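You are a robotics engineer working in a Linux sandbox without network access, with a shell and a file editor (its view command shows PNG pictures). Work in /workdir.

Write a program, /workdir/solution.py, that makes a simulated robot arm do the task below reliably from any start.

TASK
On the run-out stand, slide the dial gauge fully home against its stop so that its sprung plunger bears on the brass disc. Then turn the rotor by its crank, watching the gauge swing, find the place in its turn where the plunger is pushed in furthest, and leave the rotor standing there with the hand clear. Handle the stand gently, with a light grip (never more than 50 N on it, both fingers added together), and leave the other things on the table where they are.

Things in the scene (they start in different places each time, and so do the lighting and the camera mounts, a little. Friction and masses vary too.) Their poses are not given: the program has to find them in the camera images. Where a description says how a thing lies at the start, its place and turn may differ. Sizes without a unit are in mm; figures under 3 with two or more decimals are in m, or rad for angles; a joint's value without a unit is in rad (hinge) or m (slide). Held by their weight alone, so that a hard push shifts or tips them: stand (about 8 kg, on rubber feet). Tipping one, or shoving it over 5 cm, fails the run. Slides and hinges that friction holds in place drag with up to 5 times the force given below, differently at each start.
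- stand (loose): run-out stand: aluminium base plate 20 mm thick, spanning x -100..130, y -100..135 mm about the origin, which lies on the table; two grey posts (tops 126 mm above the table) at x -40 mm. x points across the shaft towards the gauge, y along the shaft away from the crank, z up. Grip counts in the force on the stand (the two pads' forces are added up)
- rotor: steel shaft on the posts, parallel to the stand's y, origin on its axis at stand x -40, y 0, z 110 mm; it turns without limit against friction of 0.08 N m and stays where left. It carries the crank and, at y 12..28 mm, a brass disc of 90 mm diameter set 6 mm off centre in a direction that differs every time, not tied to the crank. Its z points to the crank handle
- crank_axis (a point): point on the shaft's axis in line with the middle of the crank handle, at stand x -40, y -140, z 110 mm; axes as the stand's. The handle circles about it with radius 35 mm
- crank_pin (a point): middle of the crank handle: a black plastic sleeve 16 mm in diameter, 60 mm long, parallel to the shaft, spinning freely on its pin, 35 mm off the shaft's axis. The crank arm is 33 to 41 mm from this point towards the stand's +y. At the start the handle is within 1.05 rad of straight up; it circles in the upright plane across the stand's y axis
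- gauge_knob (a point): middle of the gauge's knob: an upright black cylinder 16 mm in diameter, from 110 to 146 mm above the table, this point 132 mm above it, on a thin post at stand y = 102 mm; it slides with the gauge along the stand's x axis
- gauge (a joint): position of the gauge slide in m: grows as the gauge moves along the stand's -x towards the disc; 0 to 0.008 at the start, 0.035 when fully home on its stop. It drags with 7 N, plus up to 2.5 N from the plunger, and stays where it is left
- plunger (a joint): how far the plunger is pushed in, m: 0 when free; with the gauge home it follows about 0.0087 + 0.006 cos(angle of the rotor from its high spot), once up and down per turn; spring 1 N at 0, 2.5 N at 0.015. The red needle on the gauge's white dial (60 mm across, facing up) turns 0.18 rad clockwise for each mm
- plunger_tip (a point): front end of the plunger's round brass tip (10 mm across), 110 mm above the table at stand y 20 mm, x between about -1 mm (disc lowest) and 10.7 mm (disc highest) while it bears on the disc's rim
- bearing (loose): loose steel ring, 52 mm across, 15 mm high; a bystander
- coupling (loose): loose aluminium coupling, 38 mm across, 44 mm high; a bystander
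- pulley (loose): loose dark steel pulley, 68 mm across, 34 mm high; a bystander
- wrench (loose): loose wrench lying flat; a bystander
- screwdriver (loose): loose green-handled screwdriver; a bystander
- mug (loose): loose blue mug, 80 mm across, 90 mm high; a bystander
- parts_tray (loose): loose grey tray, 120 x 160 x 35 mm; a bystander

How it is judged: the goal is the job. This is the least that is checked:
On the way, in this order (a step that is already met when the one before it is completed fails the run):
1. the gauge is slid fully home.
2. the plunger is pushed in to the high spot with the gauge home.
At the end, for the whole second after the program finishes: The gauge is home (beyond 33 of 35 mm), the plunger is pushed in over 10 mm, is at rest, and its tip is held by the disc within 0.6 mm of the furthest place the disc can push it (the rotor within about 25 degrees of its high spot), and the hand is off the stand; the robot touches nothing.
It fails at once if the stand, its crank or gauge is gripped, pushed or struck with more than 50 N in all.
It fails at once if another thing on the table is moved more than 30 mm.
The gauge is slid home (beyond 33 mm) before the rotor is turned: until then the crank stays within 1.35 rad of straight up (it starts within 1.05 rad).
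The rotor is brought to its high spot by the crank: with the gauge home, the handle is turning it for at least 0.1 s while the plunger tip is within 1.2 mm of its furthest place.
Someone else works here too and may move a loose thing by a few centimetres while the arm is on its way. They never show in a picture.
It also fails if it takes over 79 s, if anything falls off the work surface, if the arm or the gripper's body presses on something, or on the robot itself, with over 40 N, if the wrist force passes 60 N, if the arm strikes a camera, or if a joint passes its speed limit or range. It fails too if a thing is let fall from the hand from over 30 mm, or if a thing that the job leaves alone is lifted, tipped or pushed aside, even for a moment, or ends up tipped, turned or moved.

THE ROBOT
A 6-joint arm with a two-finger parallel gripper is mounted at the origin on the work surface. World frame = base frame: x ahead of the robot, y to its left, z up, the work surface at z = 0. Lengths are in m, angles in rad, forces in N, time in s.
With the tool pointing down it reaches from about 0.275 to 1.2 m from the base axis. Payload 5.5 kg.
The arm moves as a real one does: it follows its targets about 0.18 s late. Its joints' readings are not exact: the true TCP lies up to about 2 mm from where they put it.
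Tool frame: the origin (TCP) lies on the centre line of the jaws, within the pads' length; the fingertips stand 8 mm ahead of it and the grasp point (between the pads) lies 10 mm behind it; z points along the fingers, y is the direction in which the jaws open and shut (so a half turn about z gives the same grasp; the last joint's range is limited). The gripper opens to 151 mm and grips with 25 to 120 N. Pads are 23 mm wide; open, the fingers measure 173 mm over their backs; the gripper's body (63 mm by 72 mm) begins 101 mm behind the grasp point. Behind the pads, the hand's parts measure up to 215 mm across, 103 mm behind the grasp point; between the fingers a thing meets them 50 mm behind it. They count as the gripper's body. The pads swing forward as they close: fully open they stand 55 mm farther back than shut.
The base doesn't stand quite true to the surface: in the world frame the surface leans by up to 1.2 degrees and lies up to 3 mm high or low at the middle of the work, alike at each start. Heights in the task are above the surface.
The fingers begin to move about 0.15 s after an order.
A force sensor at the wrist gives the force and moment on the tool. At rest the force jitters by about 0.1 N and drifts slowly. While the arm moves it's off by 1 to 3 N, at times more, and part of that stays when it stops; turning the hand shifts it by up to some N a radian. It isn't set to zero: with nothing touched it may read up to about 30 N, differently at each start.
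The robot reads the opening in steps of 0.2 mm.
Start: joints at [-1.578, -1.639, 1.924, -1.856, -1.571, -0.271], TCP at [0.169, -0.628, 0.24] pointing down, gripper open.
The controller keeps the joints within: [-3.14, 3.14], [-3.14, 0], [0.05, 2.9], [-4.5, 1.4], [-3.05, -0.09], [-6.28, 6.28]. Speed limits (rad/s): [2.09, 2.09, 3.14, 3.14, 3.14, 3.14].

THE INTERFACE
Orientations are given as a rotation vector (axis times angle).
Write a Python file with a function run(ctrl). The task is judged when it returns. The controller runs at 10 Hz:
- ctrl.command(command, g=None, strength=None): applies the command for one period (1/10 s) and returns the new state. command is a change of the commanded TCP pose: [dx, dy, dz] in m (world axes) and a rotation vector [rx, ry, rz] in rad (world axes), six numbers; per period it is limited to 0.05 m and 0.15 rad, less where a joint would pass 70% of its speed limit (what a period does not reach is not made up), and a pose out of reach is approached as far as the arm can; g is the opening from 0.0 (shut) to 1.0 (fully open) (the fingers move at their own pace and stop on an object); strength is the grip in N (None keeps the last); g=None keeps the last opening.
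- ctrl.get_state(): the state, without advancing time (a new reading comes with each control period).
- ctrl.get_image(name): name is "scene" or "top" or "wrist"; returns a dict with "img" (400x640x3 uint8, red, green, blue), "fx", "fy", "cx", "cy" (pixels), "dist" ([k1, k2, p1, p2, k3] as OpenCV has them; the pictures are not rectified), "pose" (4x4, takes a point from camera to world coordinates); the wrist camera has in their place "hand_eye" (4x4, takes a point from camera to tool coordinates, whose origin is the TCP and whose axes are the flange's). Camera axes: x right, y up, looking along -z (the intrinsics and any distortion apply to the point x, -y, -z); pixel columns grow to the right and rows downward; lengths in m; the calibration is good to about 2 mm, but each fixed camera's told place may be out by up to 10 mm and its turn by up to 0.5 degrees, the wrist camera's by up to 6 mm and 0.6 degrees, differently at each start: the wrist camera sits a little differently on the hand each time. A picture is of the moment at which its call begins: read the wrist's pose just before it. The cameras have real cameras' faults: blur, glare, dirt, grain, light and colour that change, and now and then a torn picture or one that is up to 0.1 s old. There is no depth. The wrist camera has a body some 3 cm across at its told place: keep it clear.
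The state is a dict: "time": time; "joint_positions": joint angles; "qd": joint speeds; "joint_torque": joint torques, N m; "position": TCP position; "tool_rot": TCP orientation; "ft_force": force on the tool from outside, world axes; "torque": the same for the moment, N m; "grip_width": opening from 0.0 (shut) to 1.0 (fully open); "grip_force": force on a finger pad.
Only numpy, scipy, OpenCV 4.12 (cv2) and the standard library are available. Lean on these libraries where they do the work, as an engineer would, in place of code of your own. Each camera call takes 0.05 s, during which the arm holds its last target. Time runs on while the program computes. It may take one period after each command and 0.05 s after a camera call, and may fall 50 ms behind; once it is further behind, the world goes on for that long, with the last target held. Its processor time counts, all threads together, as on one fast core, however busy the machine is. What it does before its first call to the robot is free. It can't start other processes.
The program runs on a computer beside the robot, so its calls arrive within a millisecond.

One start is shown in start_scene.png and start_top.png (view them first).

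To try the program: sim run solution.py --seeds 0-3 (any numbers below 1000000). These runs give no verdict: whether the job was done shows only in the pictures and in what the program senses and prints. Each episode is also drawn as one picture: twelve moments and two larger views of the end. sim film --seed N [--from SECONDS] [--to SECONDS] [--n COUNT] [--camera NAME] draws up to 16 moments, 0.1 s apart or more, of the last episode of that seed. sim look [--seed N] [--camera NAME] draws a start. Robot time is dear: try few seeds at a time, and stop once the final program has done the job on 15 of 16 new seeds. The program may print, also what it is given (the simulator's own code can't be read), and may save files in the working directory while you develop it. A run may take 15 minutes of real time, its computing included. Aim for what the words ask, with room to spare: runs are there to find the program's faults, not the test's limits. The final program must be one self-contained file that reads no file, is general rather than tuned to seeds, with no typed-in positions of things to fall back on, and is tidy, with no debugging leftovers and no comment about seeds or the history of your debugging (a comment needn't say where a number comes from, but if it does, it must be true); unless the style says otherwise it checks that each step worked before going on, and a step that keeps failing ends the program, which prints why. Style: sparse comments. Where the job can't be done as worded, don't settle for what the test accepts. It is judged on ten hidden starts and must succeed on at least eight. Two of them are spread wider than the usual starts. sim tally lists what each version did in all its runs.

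View /workdir/start_scene.png

View /workdir/start_top.png

```bash
cd /workdir; ls -la; sim --help; nproc; python3 -c "import cv2,scipy,numpy;print(cv2.__version__,scipy.__version__,numpy.__version__)"
```

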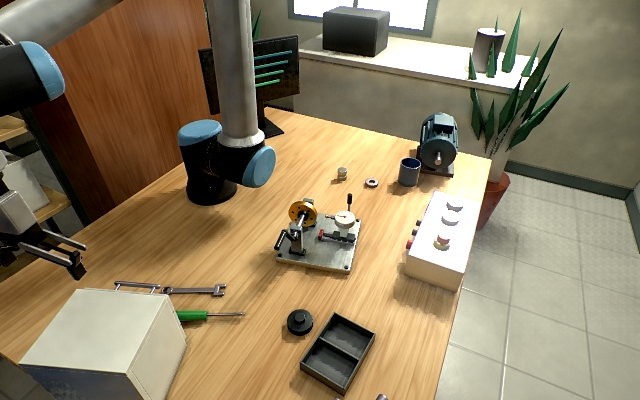

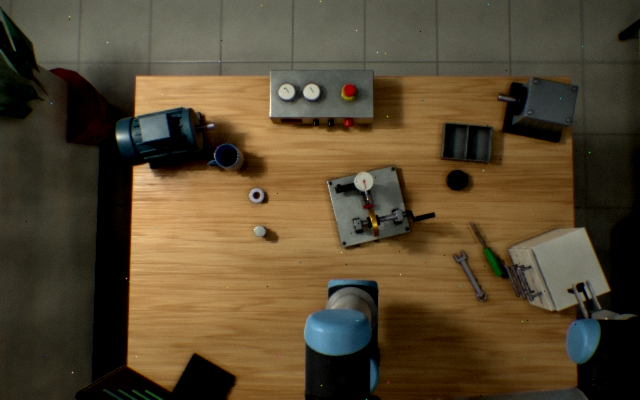

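```text
total 720
drwxr-xr-x  3 agent agent   4096 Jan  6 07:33 .
drwxr-xr-x 23 root  root    4096 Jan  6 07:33 ..
drwxr-xr-x  2 agent agent   4096 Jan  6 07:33 pics
-rw-r--r--  1 agent agent 384256 Jan  1  1970 start_scene.png
-rw-r--r--  1 agent agent 338103 Jan  1  1970 start_top.png
usage: sim [-h] {run,look,film,tally} ...

positional arguments:
  {run,look,film,tally}

options:
  -h, --help            show this help message and exit
4
4.12.0 1.16.1 2.3.5
```

```bash
cd /workdir; for c in run look film tally; do sim $c --help; done; for s in 1 2 3; do sim look --seed $s --camera top; done; sim look --seed 1 --camera wrist; ls pics
```

```text
usage: sim run [-h] [--seeds SEEDS] [--film] program

positional arguments:
  program

options:
  -h, --help     show this help message and exit
  --seeds SEEDS
  --film
usage: sim look [-h] [--seed SEED] [--camera CAMERA]

options:
  -h, --help       show this help message and exit
  --seed SEED
  --camera CAMERA
usage: sim film [-h] [--seed SEED] [--from START] [--to STOP] [--n N]
                [--camera CAMERA]

options:
  -h, --help       show this help message and exit
  --seed SEED
  --from START
  --to STOP
  --n N
  --camera CAMERA
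usage: sim tally [-h] [program]

positional arguments:
  program

options:
  -h, --help  show this help message and exit
picture: /workdir/pics/look_1.png
picture: /workdir/pics/look_2.png
picture: /workdir/pics/look_3.png
picture: /workdir/pics/look_4.png
look_1.png
look_2.png
look_3.png
look_4.png
```

View /workdir/pics/look_1.png

View /workdir/pics/look_2.png

View /workdir/pics/look_3.png

View /workdir/pics/look_4.png

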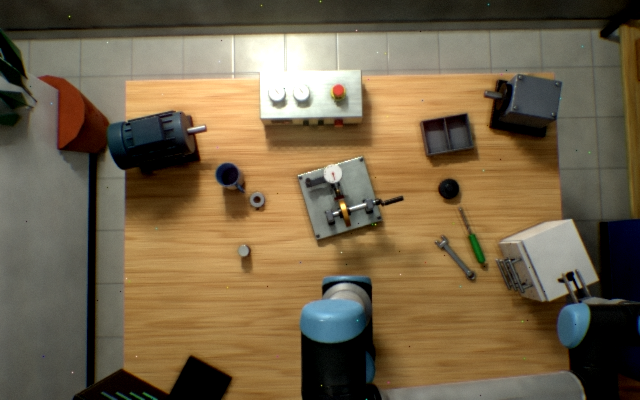

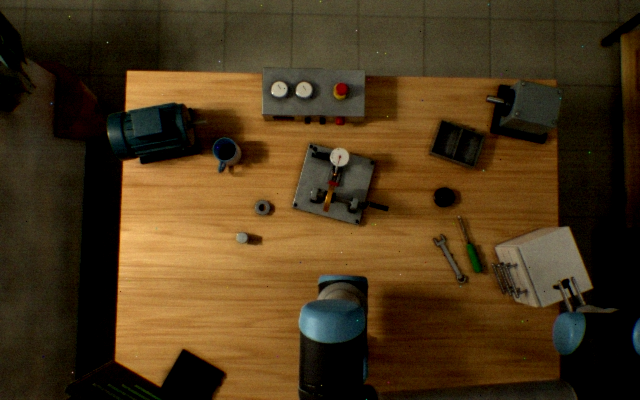

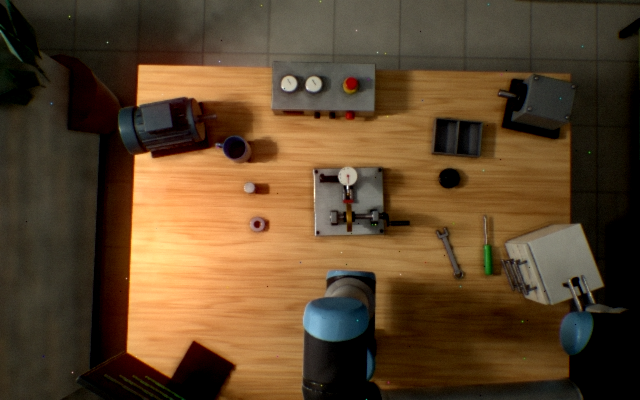

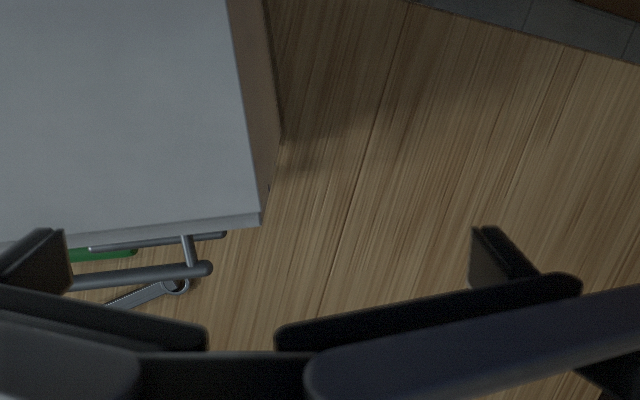

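```bash
cd /workdir; mkdir -p dev data; cat > dev/p0.py <<'E'
import numpy as np, pickle
def run(ctrl):
    np.set_printoptions(precision=4,suppress=True)
    print(ctrl.get_state())
    d={}
    for n in ['top','scene','wrist']:
        im=ctrl.get_image(n); d[n]=im
        print(n,{k:v for k,v in im.items() if k!='img'})
    pickle.dump(d,open('data/p0.pkl','wb'))
E
sim run dev/p0.py --seeds 1; ls data pics
```

```text
seed 1: ran (1.45 s)
  peaks (forces smoothed over 0.04 s; joint_speed as a share of its limit): {'wrist_N': 0.03, 'joint_speed': 0.0}
  printed:
    {'time': 0.0, 'joint_positions': array([-1.578 , -1.6387,  1.9242, -1.8563, -1.5708, -0.271 ]), 'qd': array([-0.0002,  0.0004, -0.003 ,  0.0008,  0.0016,  0.0027]), 'joint_torque': array([ -0.3402, -40.5208, -47.1459,  -4.518 ,  -0.0335,   0.0038]), 'position': array([ 0.1695, -0.6275,  0.24  ]), 'tool_rot': array([ 2.4943, -1.91  ,  0.    ]), 'ft_force': array([  2.2266, -13.898 ,  -6.3427]), 'torque': array([ 0.0412, -0.011 ,  0.0486]), 'grip_force': 0.0, 'grip_width': 0.9998938992042441}
    top {'fx': 502.8888888888889, 'fy': 502.8888888888889, 'cx': 334.5, 'cy': 212.05555555555557, 'dist': array([-0.0103,  0.    ,  0.    ,  0.    ,  0.    ]), 'pose': array([[-0.02  ,  0.9968, -0.0773,  0.333 ],
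           [-0.9998, -0.0202, -0.0016,  0.0438],
           [-0.0031,  0.0773,  0.997 ,  1.7076],
           [ 0.    ,  0.    ,  0.    ,  1.    ]])}
    scene {'fx': 359.50000000000006, 'fy': 359.11111111111114, 'cx': 327.5388888888889, 'cy': 200.0, 'dist': array([-0.0546,  0.0641,  0.0003, -0.    , -0.0207]), 'pose': array([[ 0.8974, -0.2846,  0.3371,  0.8603],
           [ 0.4409,  0.5488, -0.7103, -0.8086],
           [ 0.0172,  0.786 ,  0.6179,  0.8406],
           [ 0.    ,  0.    ,  0.    ,  1.    ]])}
    wrist {'fx': 489.59, 'fy': 489.59, 'cx': 316.41, 'cy': 177.19, 'dist': array([0., 0., 0., 0., 0.]), 'hand_eye': array([[ 0.0009,  0.952 ,  0.3061,  0.082 ],
           [ 1.    , -0.0006, -0.0009,  0.0127],
           [-0.0007,  0.3061, -0.952 , -0.2153],
           [ 0.    ,  0.    ,  0.    ,  1.    ]])}
1 run
data:
p0.pkl

pics:
look_1.png
look_2.png
look_3.png
look_4.png
```

```bash
cd /workdir; for s in $(seq 4 19); do sim look --seed $s --camera top; done >/dev/null; ls pics; python3 -c "
import cv2,numpy as np
ims=[cv2.imread(f'pics/look_{i}.png')[40:300,130:560] for i in range(5,21)]
cv2.imwrite('data/m.png',np.vstack([np.hstack(ims[i*4:i*4+4]) for i in range(4)]))"
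```

View /workdir/data/m.png

```text
look_1.png
look_10.png
look_11.png
look_12.png
look_13.png
look_14.png
look_15.png
look_16.png
look_17.png
look_18.png
look_19.png
look_2.png
look_20.png
look_3.png
look_4.png
look_5.png
look_6.png
look_7.png
look_8.png
look_9.png
```

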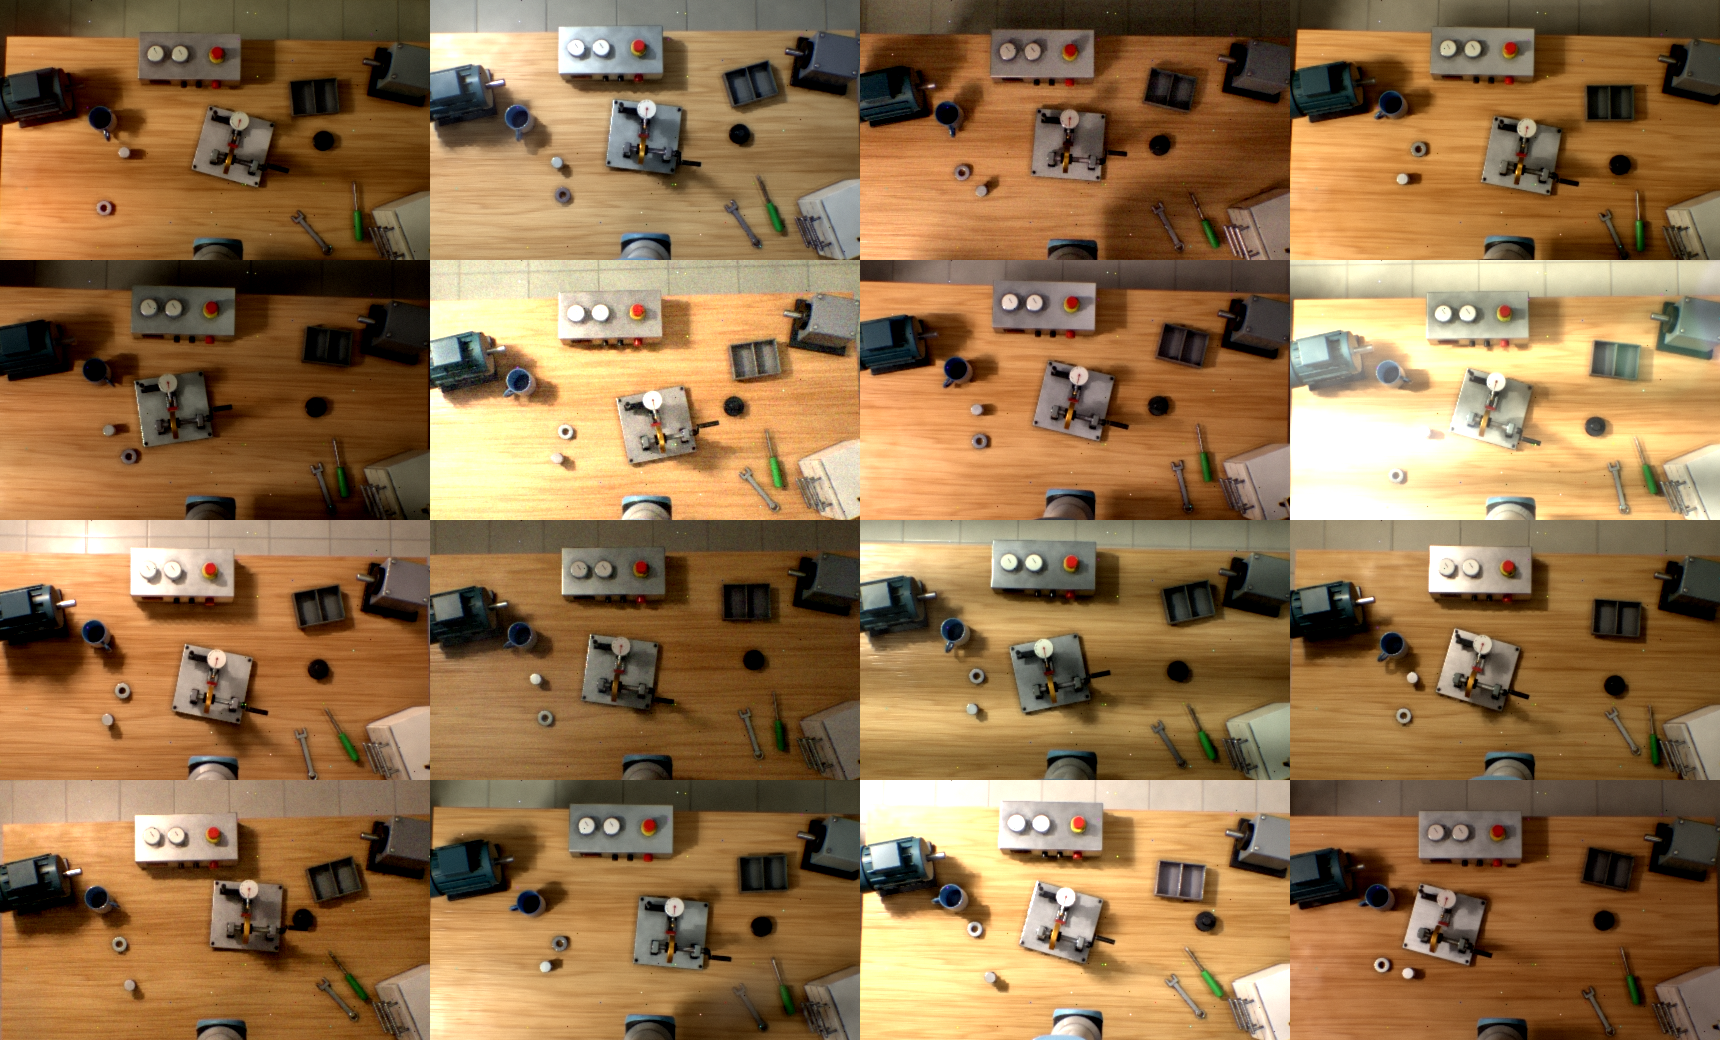

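```bash
cd /workdir; cat > dev/p1.py <<'E'
import numpy as np, pickle, cv2
from scipy.spatial.transform import Rotation as Rot
def run(ctrl):
    np.set_printoptions(precision=4,suppress=True)
    s=ctrl.get_state(); P=s['position'].copy(); R=Rot.from_rotvec(s['tool_rot'])
    im=ctrl.get_image('top')
    def bp(u,v,z):
        d=im['pose'][:3,:3]@np.array([(u-im['cx'])/im['fx'],-(v-im['cy'])/im['fy'],-1]); o=im['pose'][:3,3]
        return o+d*(z-o[2])/d[2]
    c=[bp(*p,.02) for p in [(297,175),(364,156),(384,221),(316,240)]]
    ex=c[0]+c[1]-c[2]-c[3]; yaw=np.arctan2(ex[1],ex[0]); S=Rot.from_euler('z',yaw)
    O=np.mean(c,0)-S.apply([.015,.0175,.02]); print(O,yaw)
    def move(p,r,g=None,v=.03):
        nonlocal P,R
        n=int(max(np.linalg.norm(p-P)/v,(r*R.inv()).magnitude()/.08,3))+1
        dp=(p-P)/n; dr=(r*R.inv()).as_rotvec()/n
        for i in range(n): ctrl.command(np.r_[dp,dr],g)
        P,R=p,r
        for i in range(6): s=ctrl.command(np.zeros(6))
        print(s['time'],s['position']-p,s['ft_force'],s['joint_positions'],s['grip_width'])
    def down(a,t=0): return Rot.from_euler('z',a)*Rot.from_euler('x',np.pi)*Rot.from_euler('y',t)
    out=[]
    def snap():
        s=ctrl.get_state(); out.append((s,{n:ctrl.get_image(n) for n in ['wrist','top','scene']}))
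    move(P+[0,0,.1],R)
    def view(tgt,a,t,dist,g=None):
        r=down(yaw+a,t); ax=r.apply([-.306,0,.952]); cam=O+S.apply(tgt)-ax*dist
        move(cam-r.apply([.082,.0127,-.2153]),r,g); snap()
    view([0,0,.08],-np.pi/2,0,.47)
    view([0,-.03,.08],-np.pi/2,0.31,.45)
    view([0,-.03,.08],-np.pi/2,-.4,.48)
    view([0,-.02,.08],0,0,.45)
    view([0,-.02,.08],0,-.4,.48)
    view([0,-.02,.08],0,.7,.45)
    view([0,-.02,.08],np.pi/2,0,.45)
    view([0,-.02,.08],np.pi/2,-.4,.48)
    for g in [.6,.3,.15,.1,0]:
        for i in range(12):
            s=ctrl.command(np.zeros(6),g,25); print(round(s['grip_width'],3),end=' ')
        print(s['grip_force']); snap()
    pickle.dump((O,yaw,out),open('data/p1.pkl','wb'))
E
sim run dev/p1.py --seeds 1; python3 -c "
import cv2,numpy as np,pickle
O,yaw,out=pickle.load(open('data/p1.pkl','rb'))
ims=[o[1]['wrist']['img'][...,::-1] for o in out]
ims=ims[:8]+[ims[12]]
cv2.imwrite('data/m.png',np.vstack([np.hstack(ims[i*3:i*3+3]) for i in range(3)]))"
```

View /workdir/data/m.png

```text
seed 1: ran (25.5 s)
  peaks (forces smoothed over 0.04 s; joint_speed as a share of its limit): {'wrist_N': 3.23, 'joint_speed': 0.69}
  printed:
    [0.5019 0.0052 0.    ] 0.2692096158896578
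    1.05 [ 0.     -0.     -0.0001] [  2.1821 -13.7258  -6.357 ] [-1.578  -1.6715  1.7754 -1.6748 -1.5708 -0.271 ] 0.9998938992042441
    3.95 [-0.0001 -0.0001  0.    ] [  2.244  -13.7259  -6.5793] [-0.4286 -1.8754  1.984  -1.6793 -1.5708  0.873 ] 0.9998938992042441
    5.1 [-0.  0. -0.] [  2.2184 -13.1119  -5.9727] [-0.1416 -1.928   2.0996 -1.8693 -1.8539  1.1417] 0.9998938992042441
    6.75 [-0.      0.0001  0.    ] [  2.7106 -13.9276  -7.2123] [-0.74   -1.5933  1.7965 -1.4306 -1.3621  0.5253] 0.9998938992042441
    9.6 [-0. -0.  0.] [  2.8643 -10.6863  -6.2369] [-0.2941 -1.8249  1.9822 -1.728  -1.5708 -0.563 ] 0.9998938992042441
    10.95 [-0. -0.  0.] [  3.3472 -10.5194  -7.153 ] [-0.1191 -1.3897  1.5694 -1.3779 -1.7186 -0.3603] 0.9998938992042441
    13.1 [ 0.0109  0.004  -0.0013] [  1.6866 -11.2006  -5.4023] [-1.2553 -2.619   2.4214 -1.3873 -0.9702 -1.5247] 0.9998938992042441
    16.05 [ 0.0108  0.004  -0.0013] [ -0.6349 -10.0931  -6.6622] [-0.1996 -1.9473  2.076  -1.7313 -1.6658 -2.0401] 0.9998938992042441
    17.3 [ 0.0109  0.004  -0.0013] [-0.6931 -9.4918 -7.4815] [ 0.3093 -1.8609  2.1154 -1.7868 -2.0684 -1.5173] 0.9998938992042441
    1.0 0.97 0.891 0.788 0.663 0.6 0.6 0.6 0.6 0.6 0.6 0.6 0.0
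    0.6 0.558 0.452 0.345 0.299 0.299 0.299 0.299 0.299 0.299 0.299 0.299 0.0
    0.299 0.258 0.156 0.15 0.15 0.15 0.15 0.15 0.15 0.15 0.15 0.15 0.0
    0.15 0.109 0.1 0.1 0.1 0.1 0.1 0.1 0.1 0.1 0.1 0.1 0.0
    0.1 0.058 0.0 0.0 -0.0 0.0 0.0 0.0 0.0 0.0 -0.0 0.0 0.0
seed 1 drawn, picture: /workdir/pics/film_2_1.png
1 run
```

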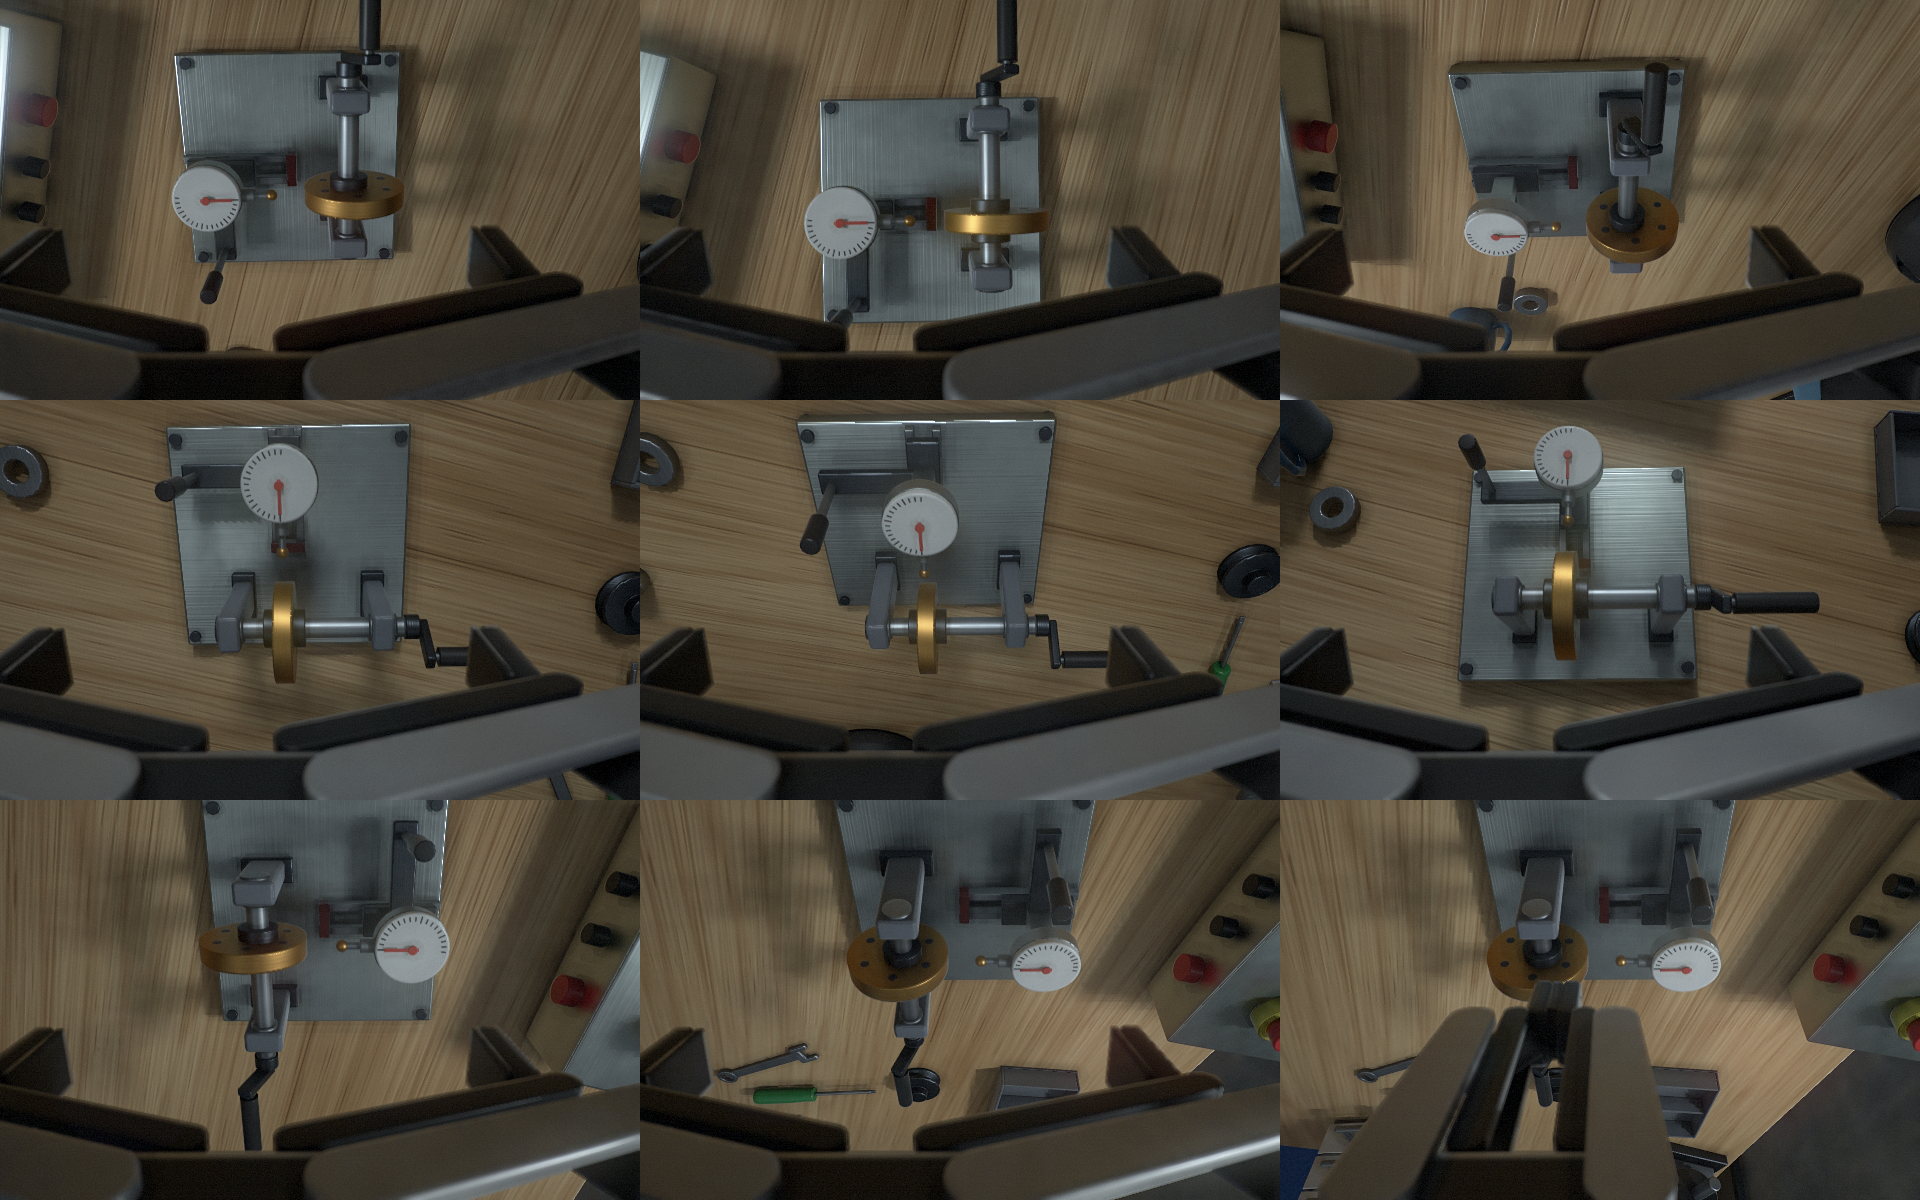

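```bash
cd /workdir; python3 -c "
import cv2,numpy as np,pickle
O,yaw,out=pickle.load(open('data/p1.pkl','rb'))
for i in [1,2,5]:
  cv2.imwrite(f'data/w{i}.png',cv2.resize(out[i][1]['wrist']['img'][...,::-1],None,fx=3,fy=3,interpolation=cv2.INTER_CUBIC))
"
```

View /workdir/pics/film_2_1.png

View /workdir/data/w1.png

View /workdir/data/w5.png

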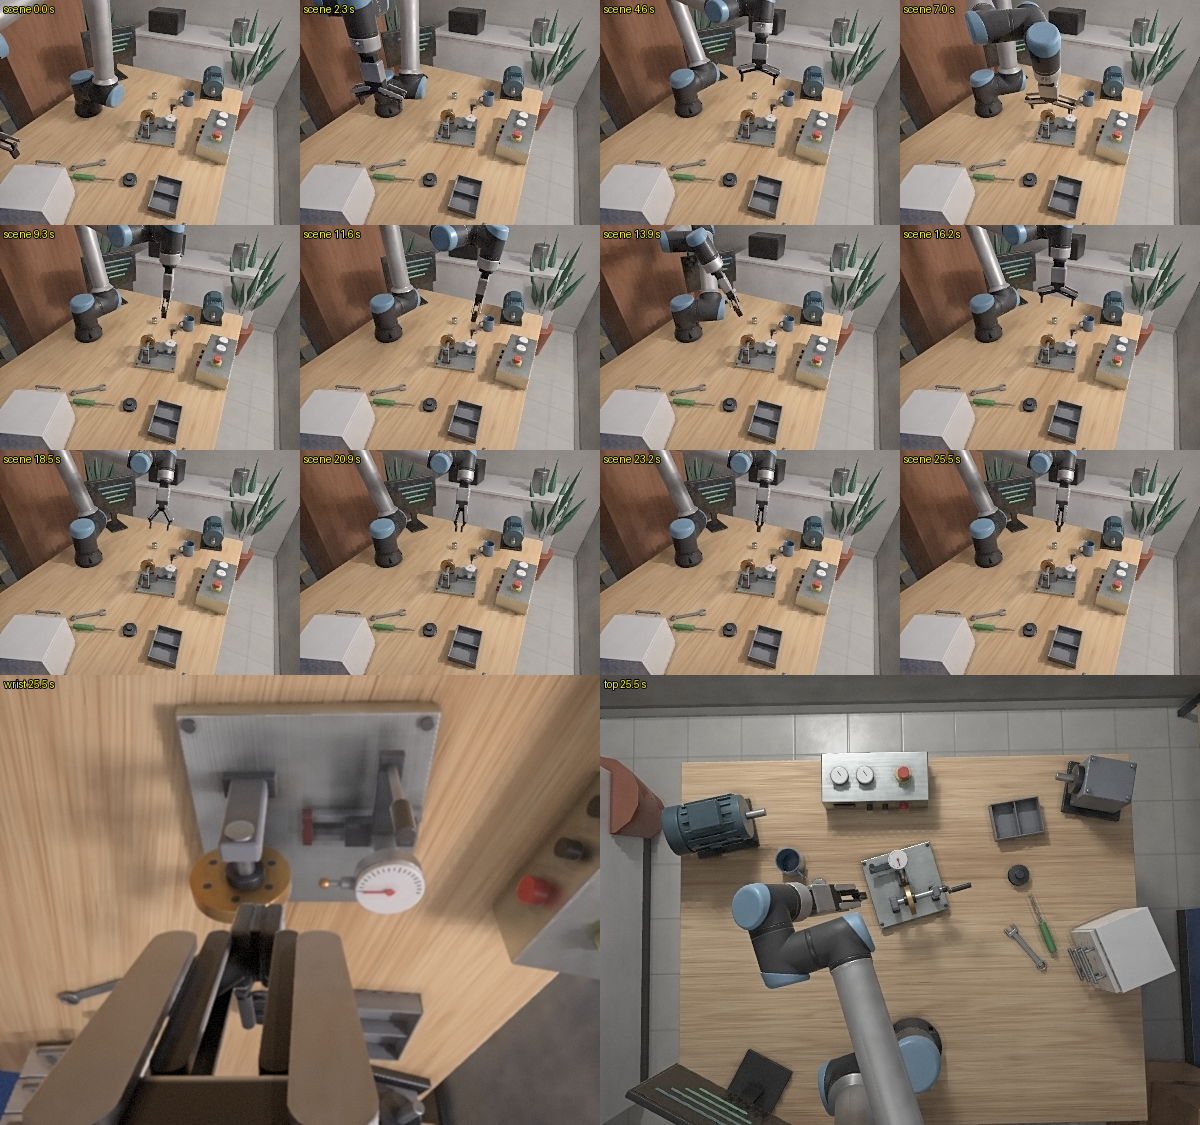

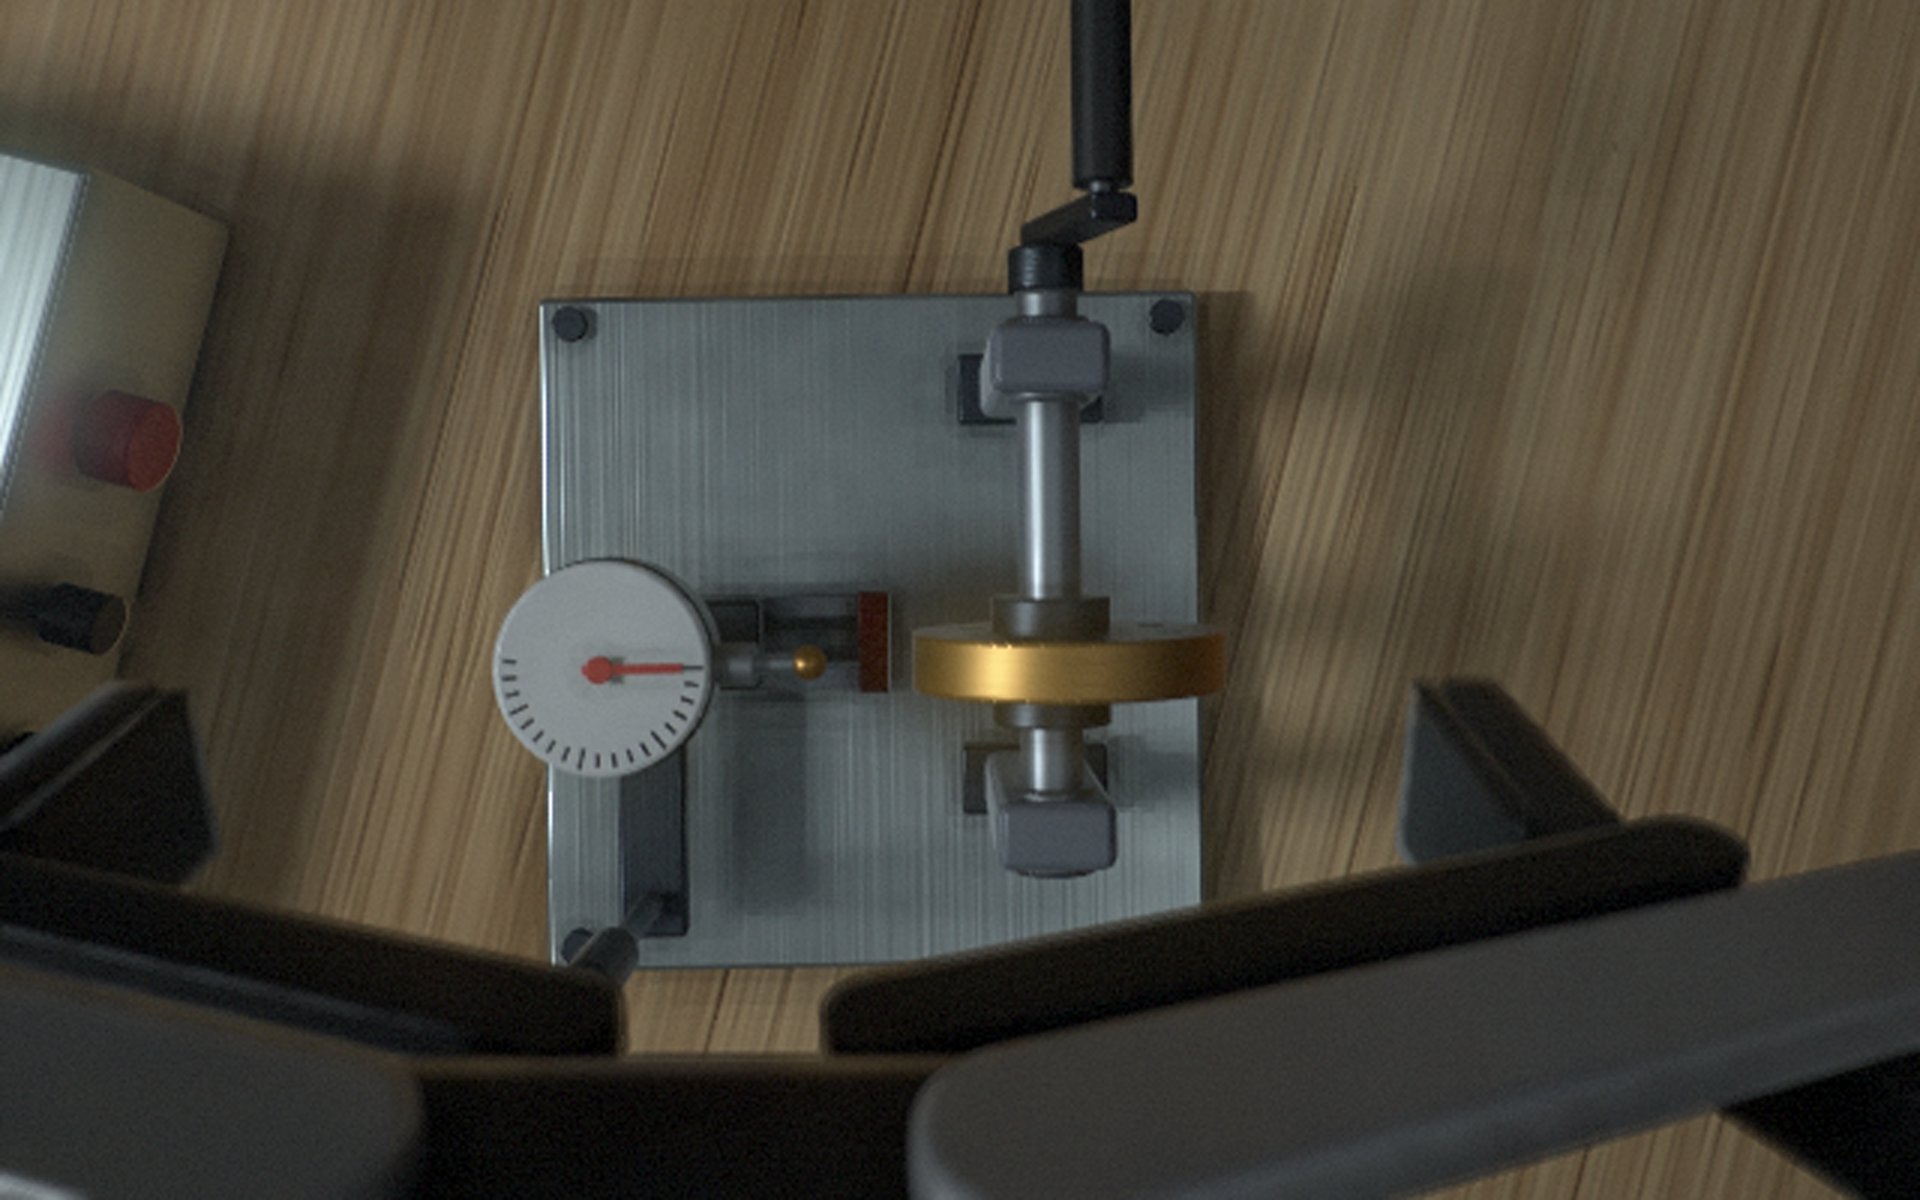

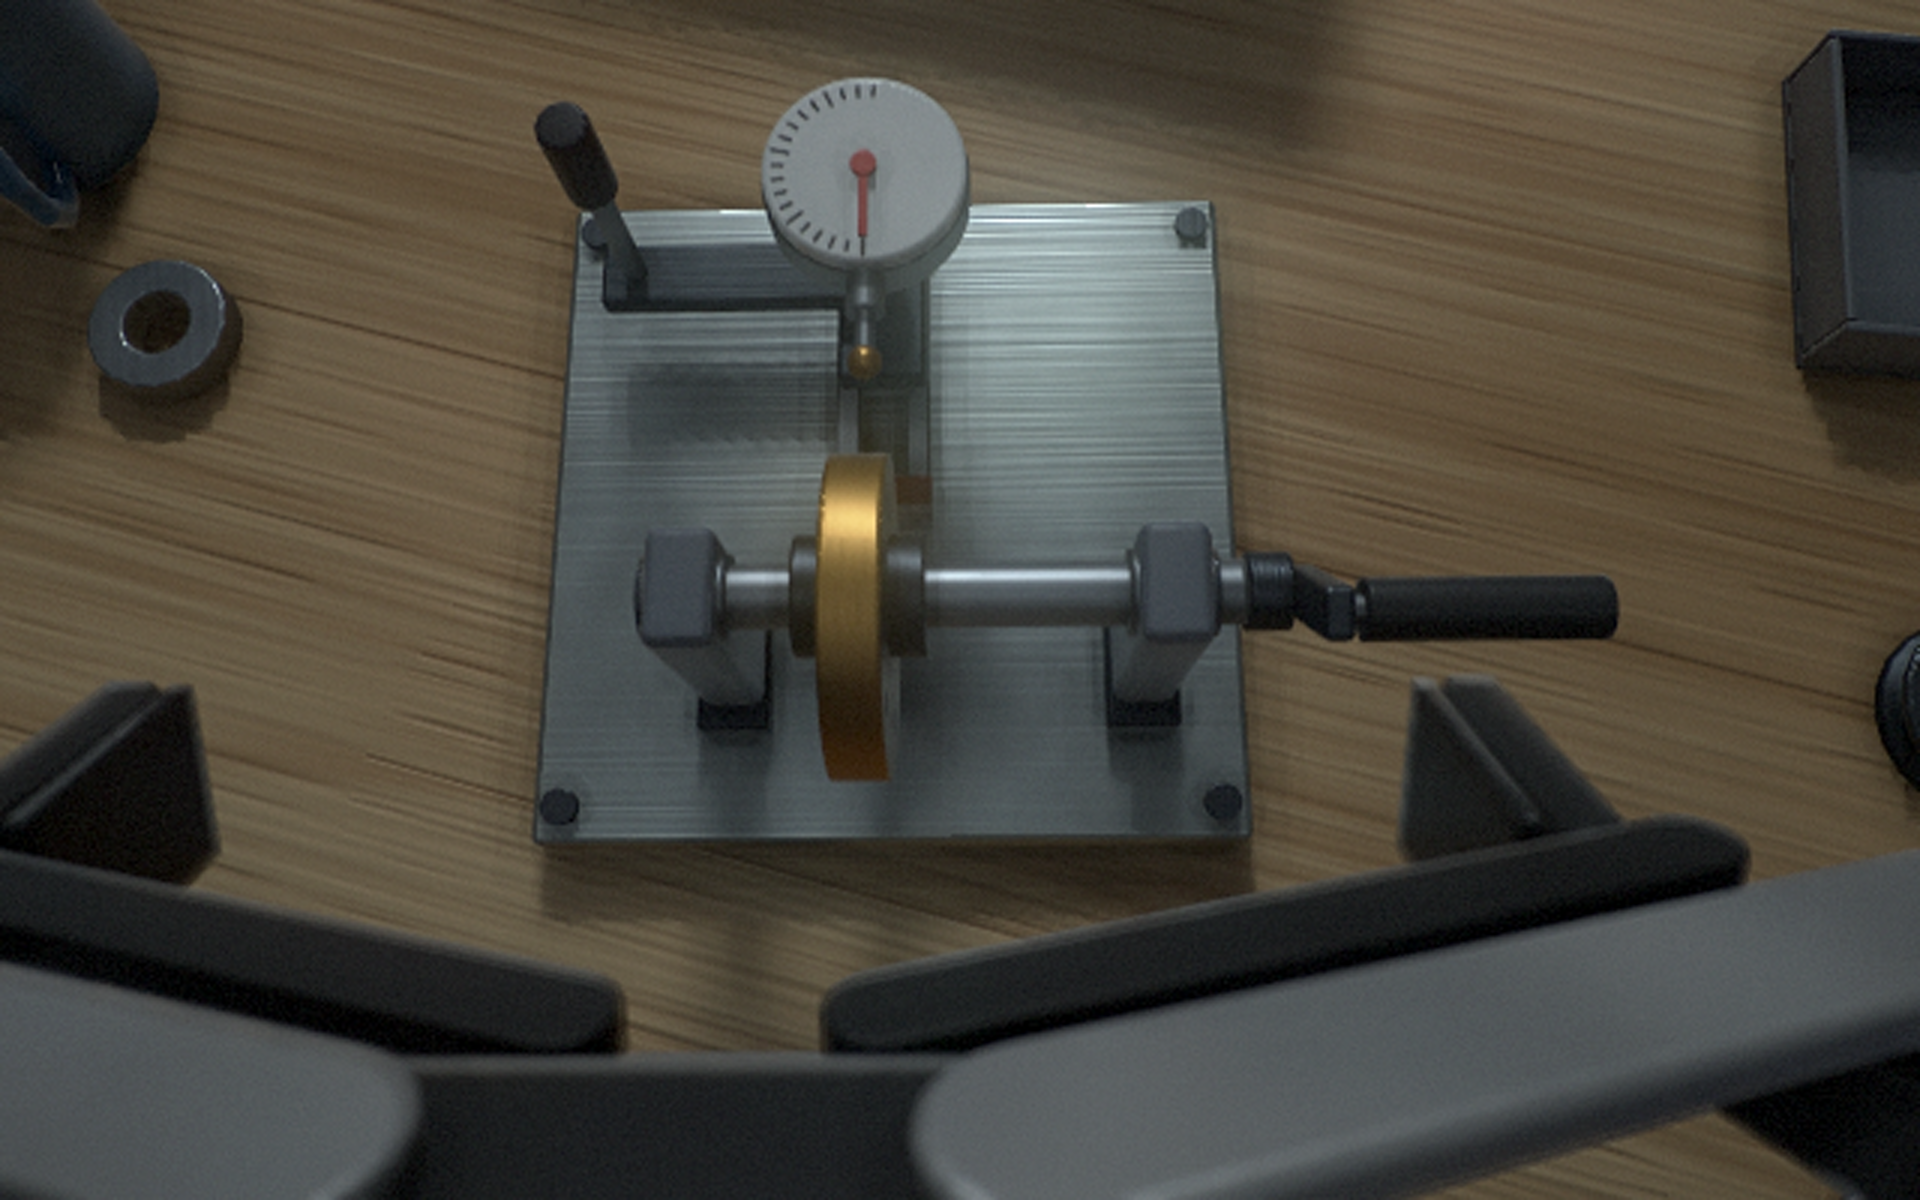

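```bash
cd /workdir; cat > dev/ba.py <<'E'
import numpy as np,pickle,cv2
from scipy.spatial.transform import Rotation as Rot
from scipy.optimize import least_squares
np.set_printoptions(precision=2,suppress=True)
O,yaw,out=pickle.load(open('data/p1.pkl','rb'))
# A=(+x,-y) B=(-x,-y) C=(-x,+y) D=(+x,+y)
cl={0:dict(A=(186,63),B=(389,61),C=(384,253),D=(202,255),H=(205,201),T=(272,195),K=(209,297)),
1:dict(A=(190,108),B=(388.5,105),H=(199,223),T=(269.7,220.3)),
2:dict(A=(181,83),B=(393,78),H=(216,237),T=(276,227),E=(376,69)),
3:dict(A=(401,37),D=(176,40),C=(195,236),H=(278,85),T=(282,151),K=(165,91)),
4:dict(A=(405,33),D=(167,35),C=(204,200),B=(387,198),H=(279,127),T=(284,173),K=(170,145)),
5:dict(A=(396.5,75),B=(407,267),C=(186,268),H=(287,54),T=(287.5,120),K=(186.7,41.3)),
6:dict(A=(420,214),B=(231,214),H=(411,149),T=(342,145),K=(425,51)),
7:dict(H=(406,169),T=(340,161))}
def refine(img,p,k):
    if k in 'KET': return np.array(p,float)
    f=img.astype(np.float32)
    m=(f[...,0]-f[...,1]) if k=='H' else -np.log(f.mean(2)+5)
    r=4.7 if k=='H' else 5.8
    m=cv2.resize(cv2.getRectSubPix(m,(29,29),p),None,fx=5,fy=5,interpolation=cv2.INTER_CUBIC)
    y,x=np.mgrid[-45:46,-45:46]/5; t=np.clip(r-np.hypot(x,y)+.5,0,1).astype(np.float32)
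    c=cv2.matchTemplate(m,t,cv2.TM_CCOEFF_NORMED); _,v,_,l=cv2.minMaxLoc(c)
    return np.array(p)+(np.array(l)-27)/5
obs=[(i,k,refine(out[i][1]['wrist']['img'],p,k)) for i in cl for k,p in cl[i].items() if k!='E']
def proj(i,X,he):
    s,d=out[i]; im=d['wrist']; Rt=Rot.from_rotvec(s['tool_rot']); H=im['hand_eye']
    q=Rt.inv().apply(X-s['position']); q=(q-H[:3,3]-he[:3])@H[:3,:3]; q=Rot.from_rotvec(he[3:]).apply(q)
    return np.array([im['cx']+im['fx']*q[0]/-q[2],im['cy']-im['fy']*q[1]/-q[2]])
def model(x):
    a,zb=x[12:14]
    return dict(A=[.13-a,-.1+a,zb],B=[-.1+a,-.1+a,zb],C=[-.1+a,.135-a,zb],D=[.13-a,.135-a,zb],H=[x[14],.02,x[15]],T=[x[16],.02,.11],K=[x[17],.102,.146])
def res(x):
    M=model(x); R=Rot.from_rotvec(x[3:6])
    return np.r_[np.concatenate([proj(i,x[:3]+R.apply(M[k]),x[6:12])-p for i,k,p in obs]),x[6:9]/.01,x[9:12]/.02]
x0=np.r_[O,0,0,yaw,np.zeros(6),.011,.023,.09,.13,.03,.09]
r=least_squares(res,x0,loss='soft_l1',x_scale=.01); print(r.x*1000)
for o,e in zip(obs,r.fun[:-6].reshape(-1,2)): print(o,e)
pickle.dump(r.x,open('data/ba.pkl','wb'))
x=r.x;R=Rot.from_rotvec(x[3:6])
def rect(i,z):
    g=np.stack(np.meshgrid(np.arange(-.12,.15,.0005),np.arange(.15,-.19,-.0005)),-1); X=np.concatenate([g,np.full(g.shape[:2]+(1,),z)],-1).reshape(-1,3)
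    W=x[:3]+R.apply(X); s,d=out[i]; im=d['wrist']; Rt=Rot.from_rotvec(s['tool_rot']); H=im['hand_eye'];he=x[6:12]
    q=Rt.inv().apply(W-s['position']); q=(q-H[:3,3]-he[:3])@H[:3,:3]; q=Rot.from_rotvec(he[3:]).apply(q)
    u=(im['cx']+im['fx']*q[:,0]/-q[:,2]).reshape(g.shape[:2]);v=(im['cy']-im['fy']*q[:,1]/-q[:,2]).reshape(g.shape[:2])
    return cv2.remap(im['img'][...,::-1],u.astype('f'),v.astype('f'),cv2.INTER_CUBIC)
cv2.imwrite('data/m.png',np.vstack([np.hstack([rect(i,z) for i in (0,3,5)]) for z in (.02,x[15]-.004)]))
E
python3 dev/ba.py
```

View /workdir/data/m.png

```text
[512.93 -10.1   -1.28  -7.36 -19.26 272.56   1.24   4.91  -1.36  -5.91
  -0.15  11.06  10.43  20.8   88.79 122.12  30.9   88.53]
(0, 'A', array([185.8,  63.6])) [-0.75  0.63]
(0, 'B', array([389.8,  60.4])) [1.79 0.71]
(0, 'C', array([383.6, 253. ])) [ 1.54 -1.59]
(0, 'D', array([204. , 256.4])) [-0.98 -1.03]
(0, 'H', array([204.8, 200.8])) [0.45 0.05]
(0, 'T', array([272., 195.])) [-0.26 -0.16]
(0, 'K', array([209., 297.])) [-0.99 -0.29]
(1, 'A', array([190.2, 107.6])) [-0.82  0.64]
(1, 'B', array([388.5, 105.4])) [1.3  0.64]
(1, 'H', array([198.8, 223. ])) [ 0.41 -0.42]
(1, 'T', array([269.7, 220.3])) [-0.02 -0.13]
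(2, 'A', array([181. ,  82.6])) [-0.72  1.32]
(2, 'B', array([395.4,  78.2])) [-0.34  0.92]
(2, 'H', array([215.2, 236.8])) [-0.3   0.37]
(2, 'T', array([276., 227.])) [-0.46 -0.59]
(3, 'A', array([400.4,  36.6])) [-0.44 -0.43]
(3, 'D', array([176. ,  40.2])) [ 0.89 -0.98]
(3, 'C', array([195.2, 236.2])) [1.5  0.81]
(3, 'H', array([278.2,  85. ])) [ 0.21 -0.27]
(3, 'T', array([282., 151.])) [0.16 0.87]
(3, 'K', array([165.,  91.])) [-0.06 -0.03]
(4, 'A', array([404.,  34.])) [ 0.75 -0.66]
(4, 'D', array([168.2,  36.2])) [ 0.97 -0.71]
(4, 'C', array([204., 200.])) [1.93 0.51]
(4, 'B', array([388. , 198.6])) [-2.35  0.82]
(4, 'H', array([279.2, 127.6])) [ 0.24 -0.2 ]
(4, 'T', array([284., 173.])) [ 0.18 -0.5 ]
(4, 'K', array([170., 145.])) [-0.18  1.87]
(5, 'A', array([396.5,  75.8])) [-1.5 -1.1]
(5, 'B', array([407.4, 267.2])) [-1.77  1.28]
(5, 'C', array([186.8, 269. ])) [0.77 1.22]
(5, 'H', array([287.2,  54. ])) [-0.14 -0.23]
(5, 'T', array([287.5, 120. ])) [-0.02  0.12]
(5, 'K', array([186.7,  41.3])) [ 0.37 -0.25]
(6, 'A', array([420.2, 214. ])) [ 0.55 -0.5 ]
(6, 'B', array([231.8, 214.6])) [-1.69 -1.1 ]
(6, 'H', array([412.8, 150.2])) [ 0.05 -0.65]
(6, 'T', array([342., 145.])) [-0.51  0.05]
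(6, 'K', array([425.,  51.])) [-0.17  0.08]
(7, 'H', array([406.4, 170.2])) [-0.17  0.29]
(7, 'T', array([340., 161.])) [ 0.33 -0.24]
```

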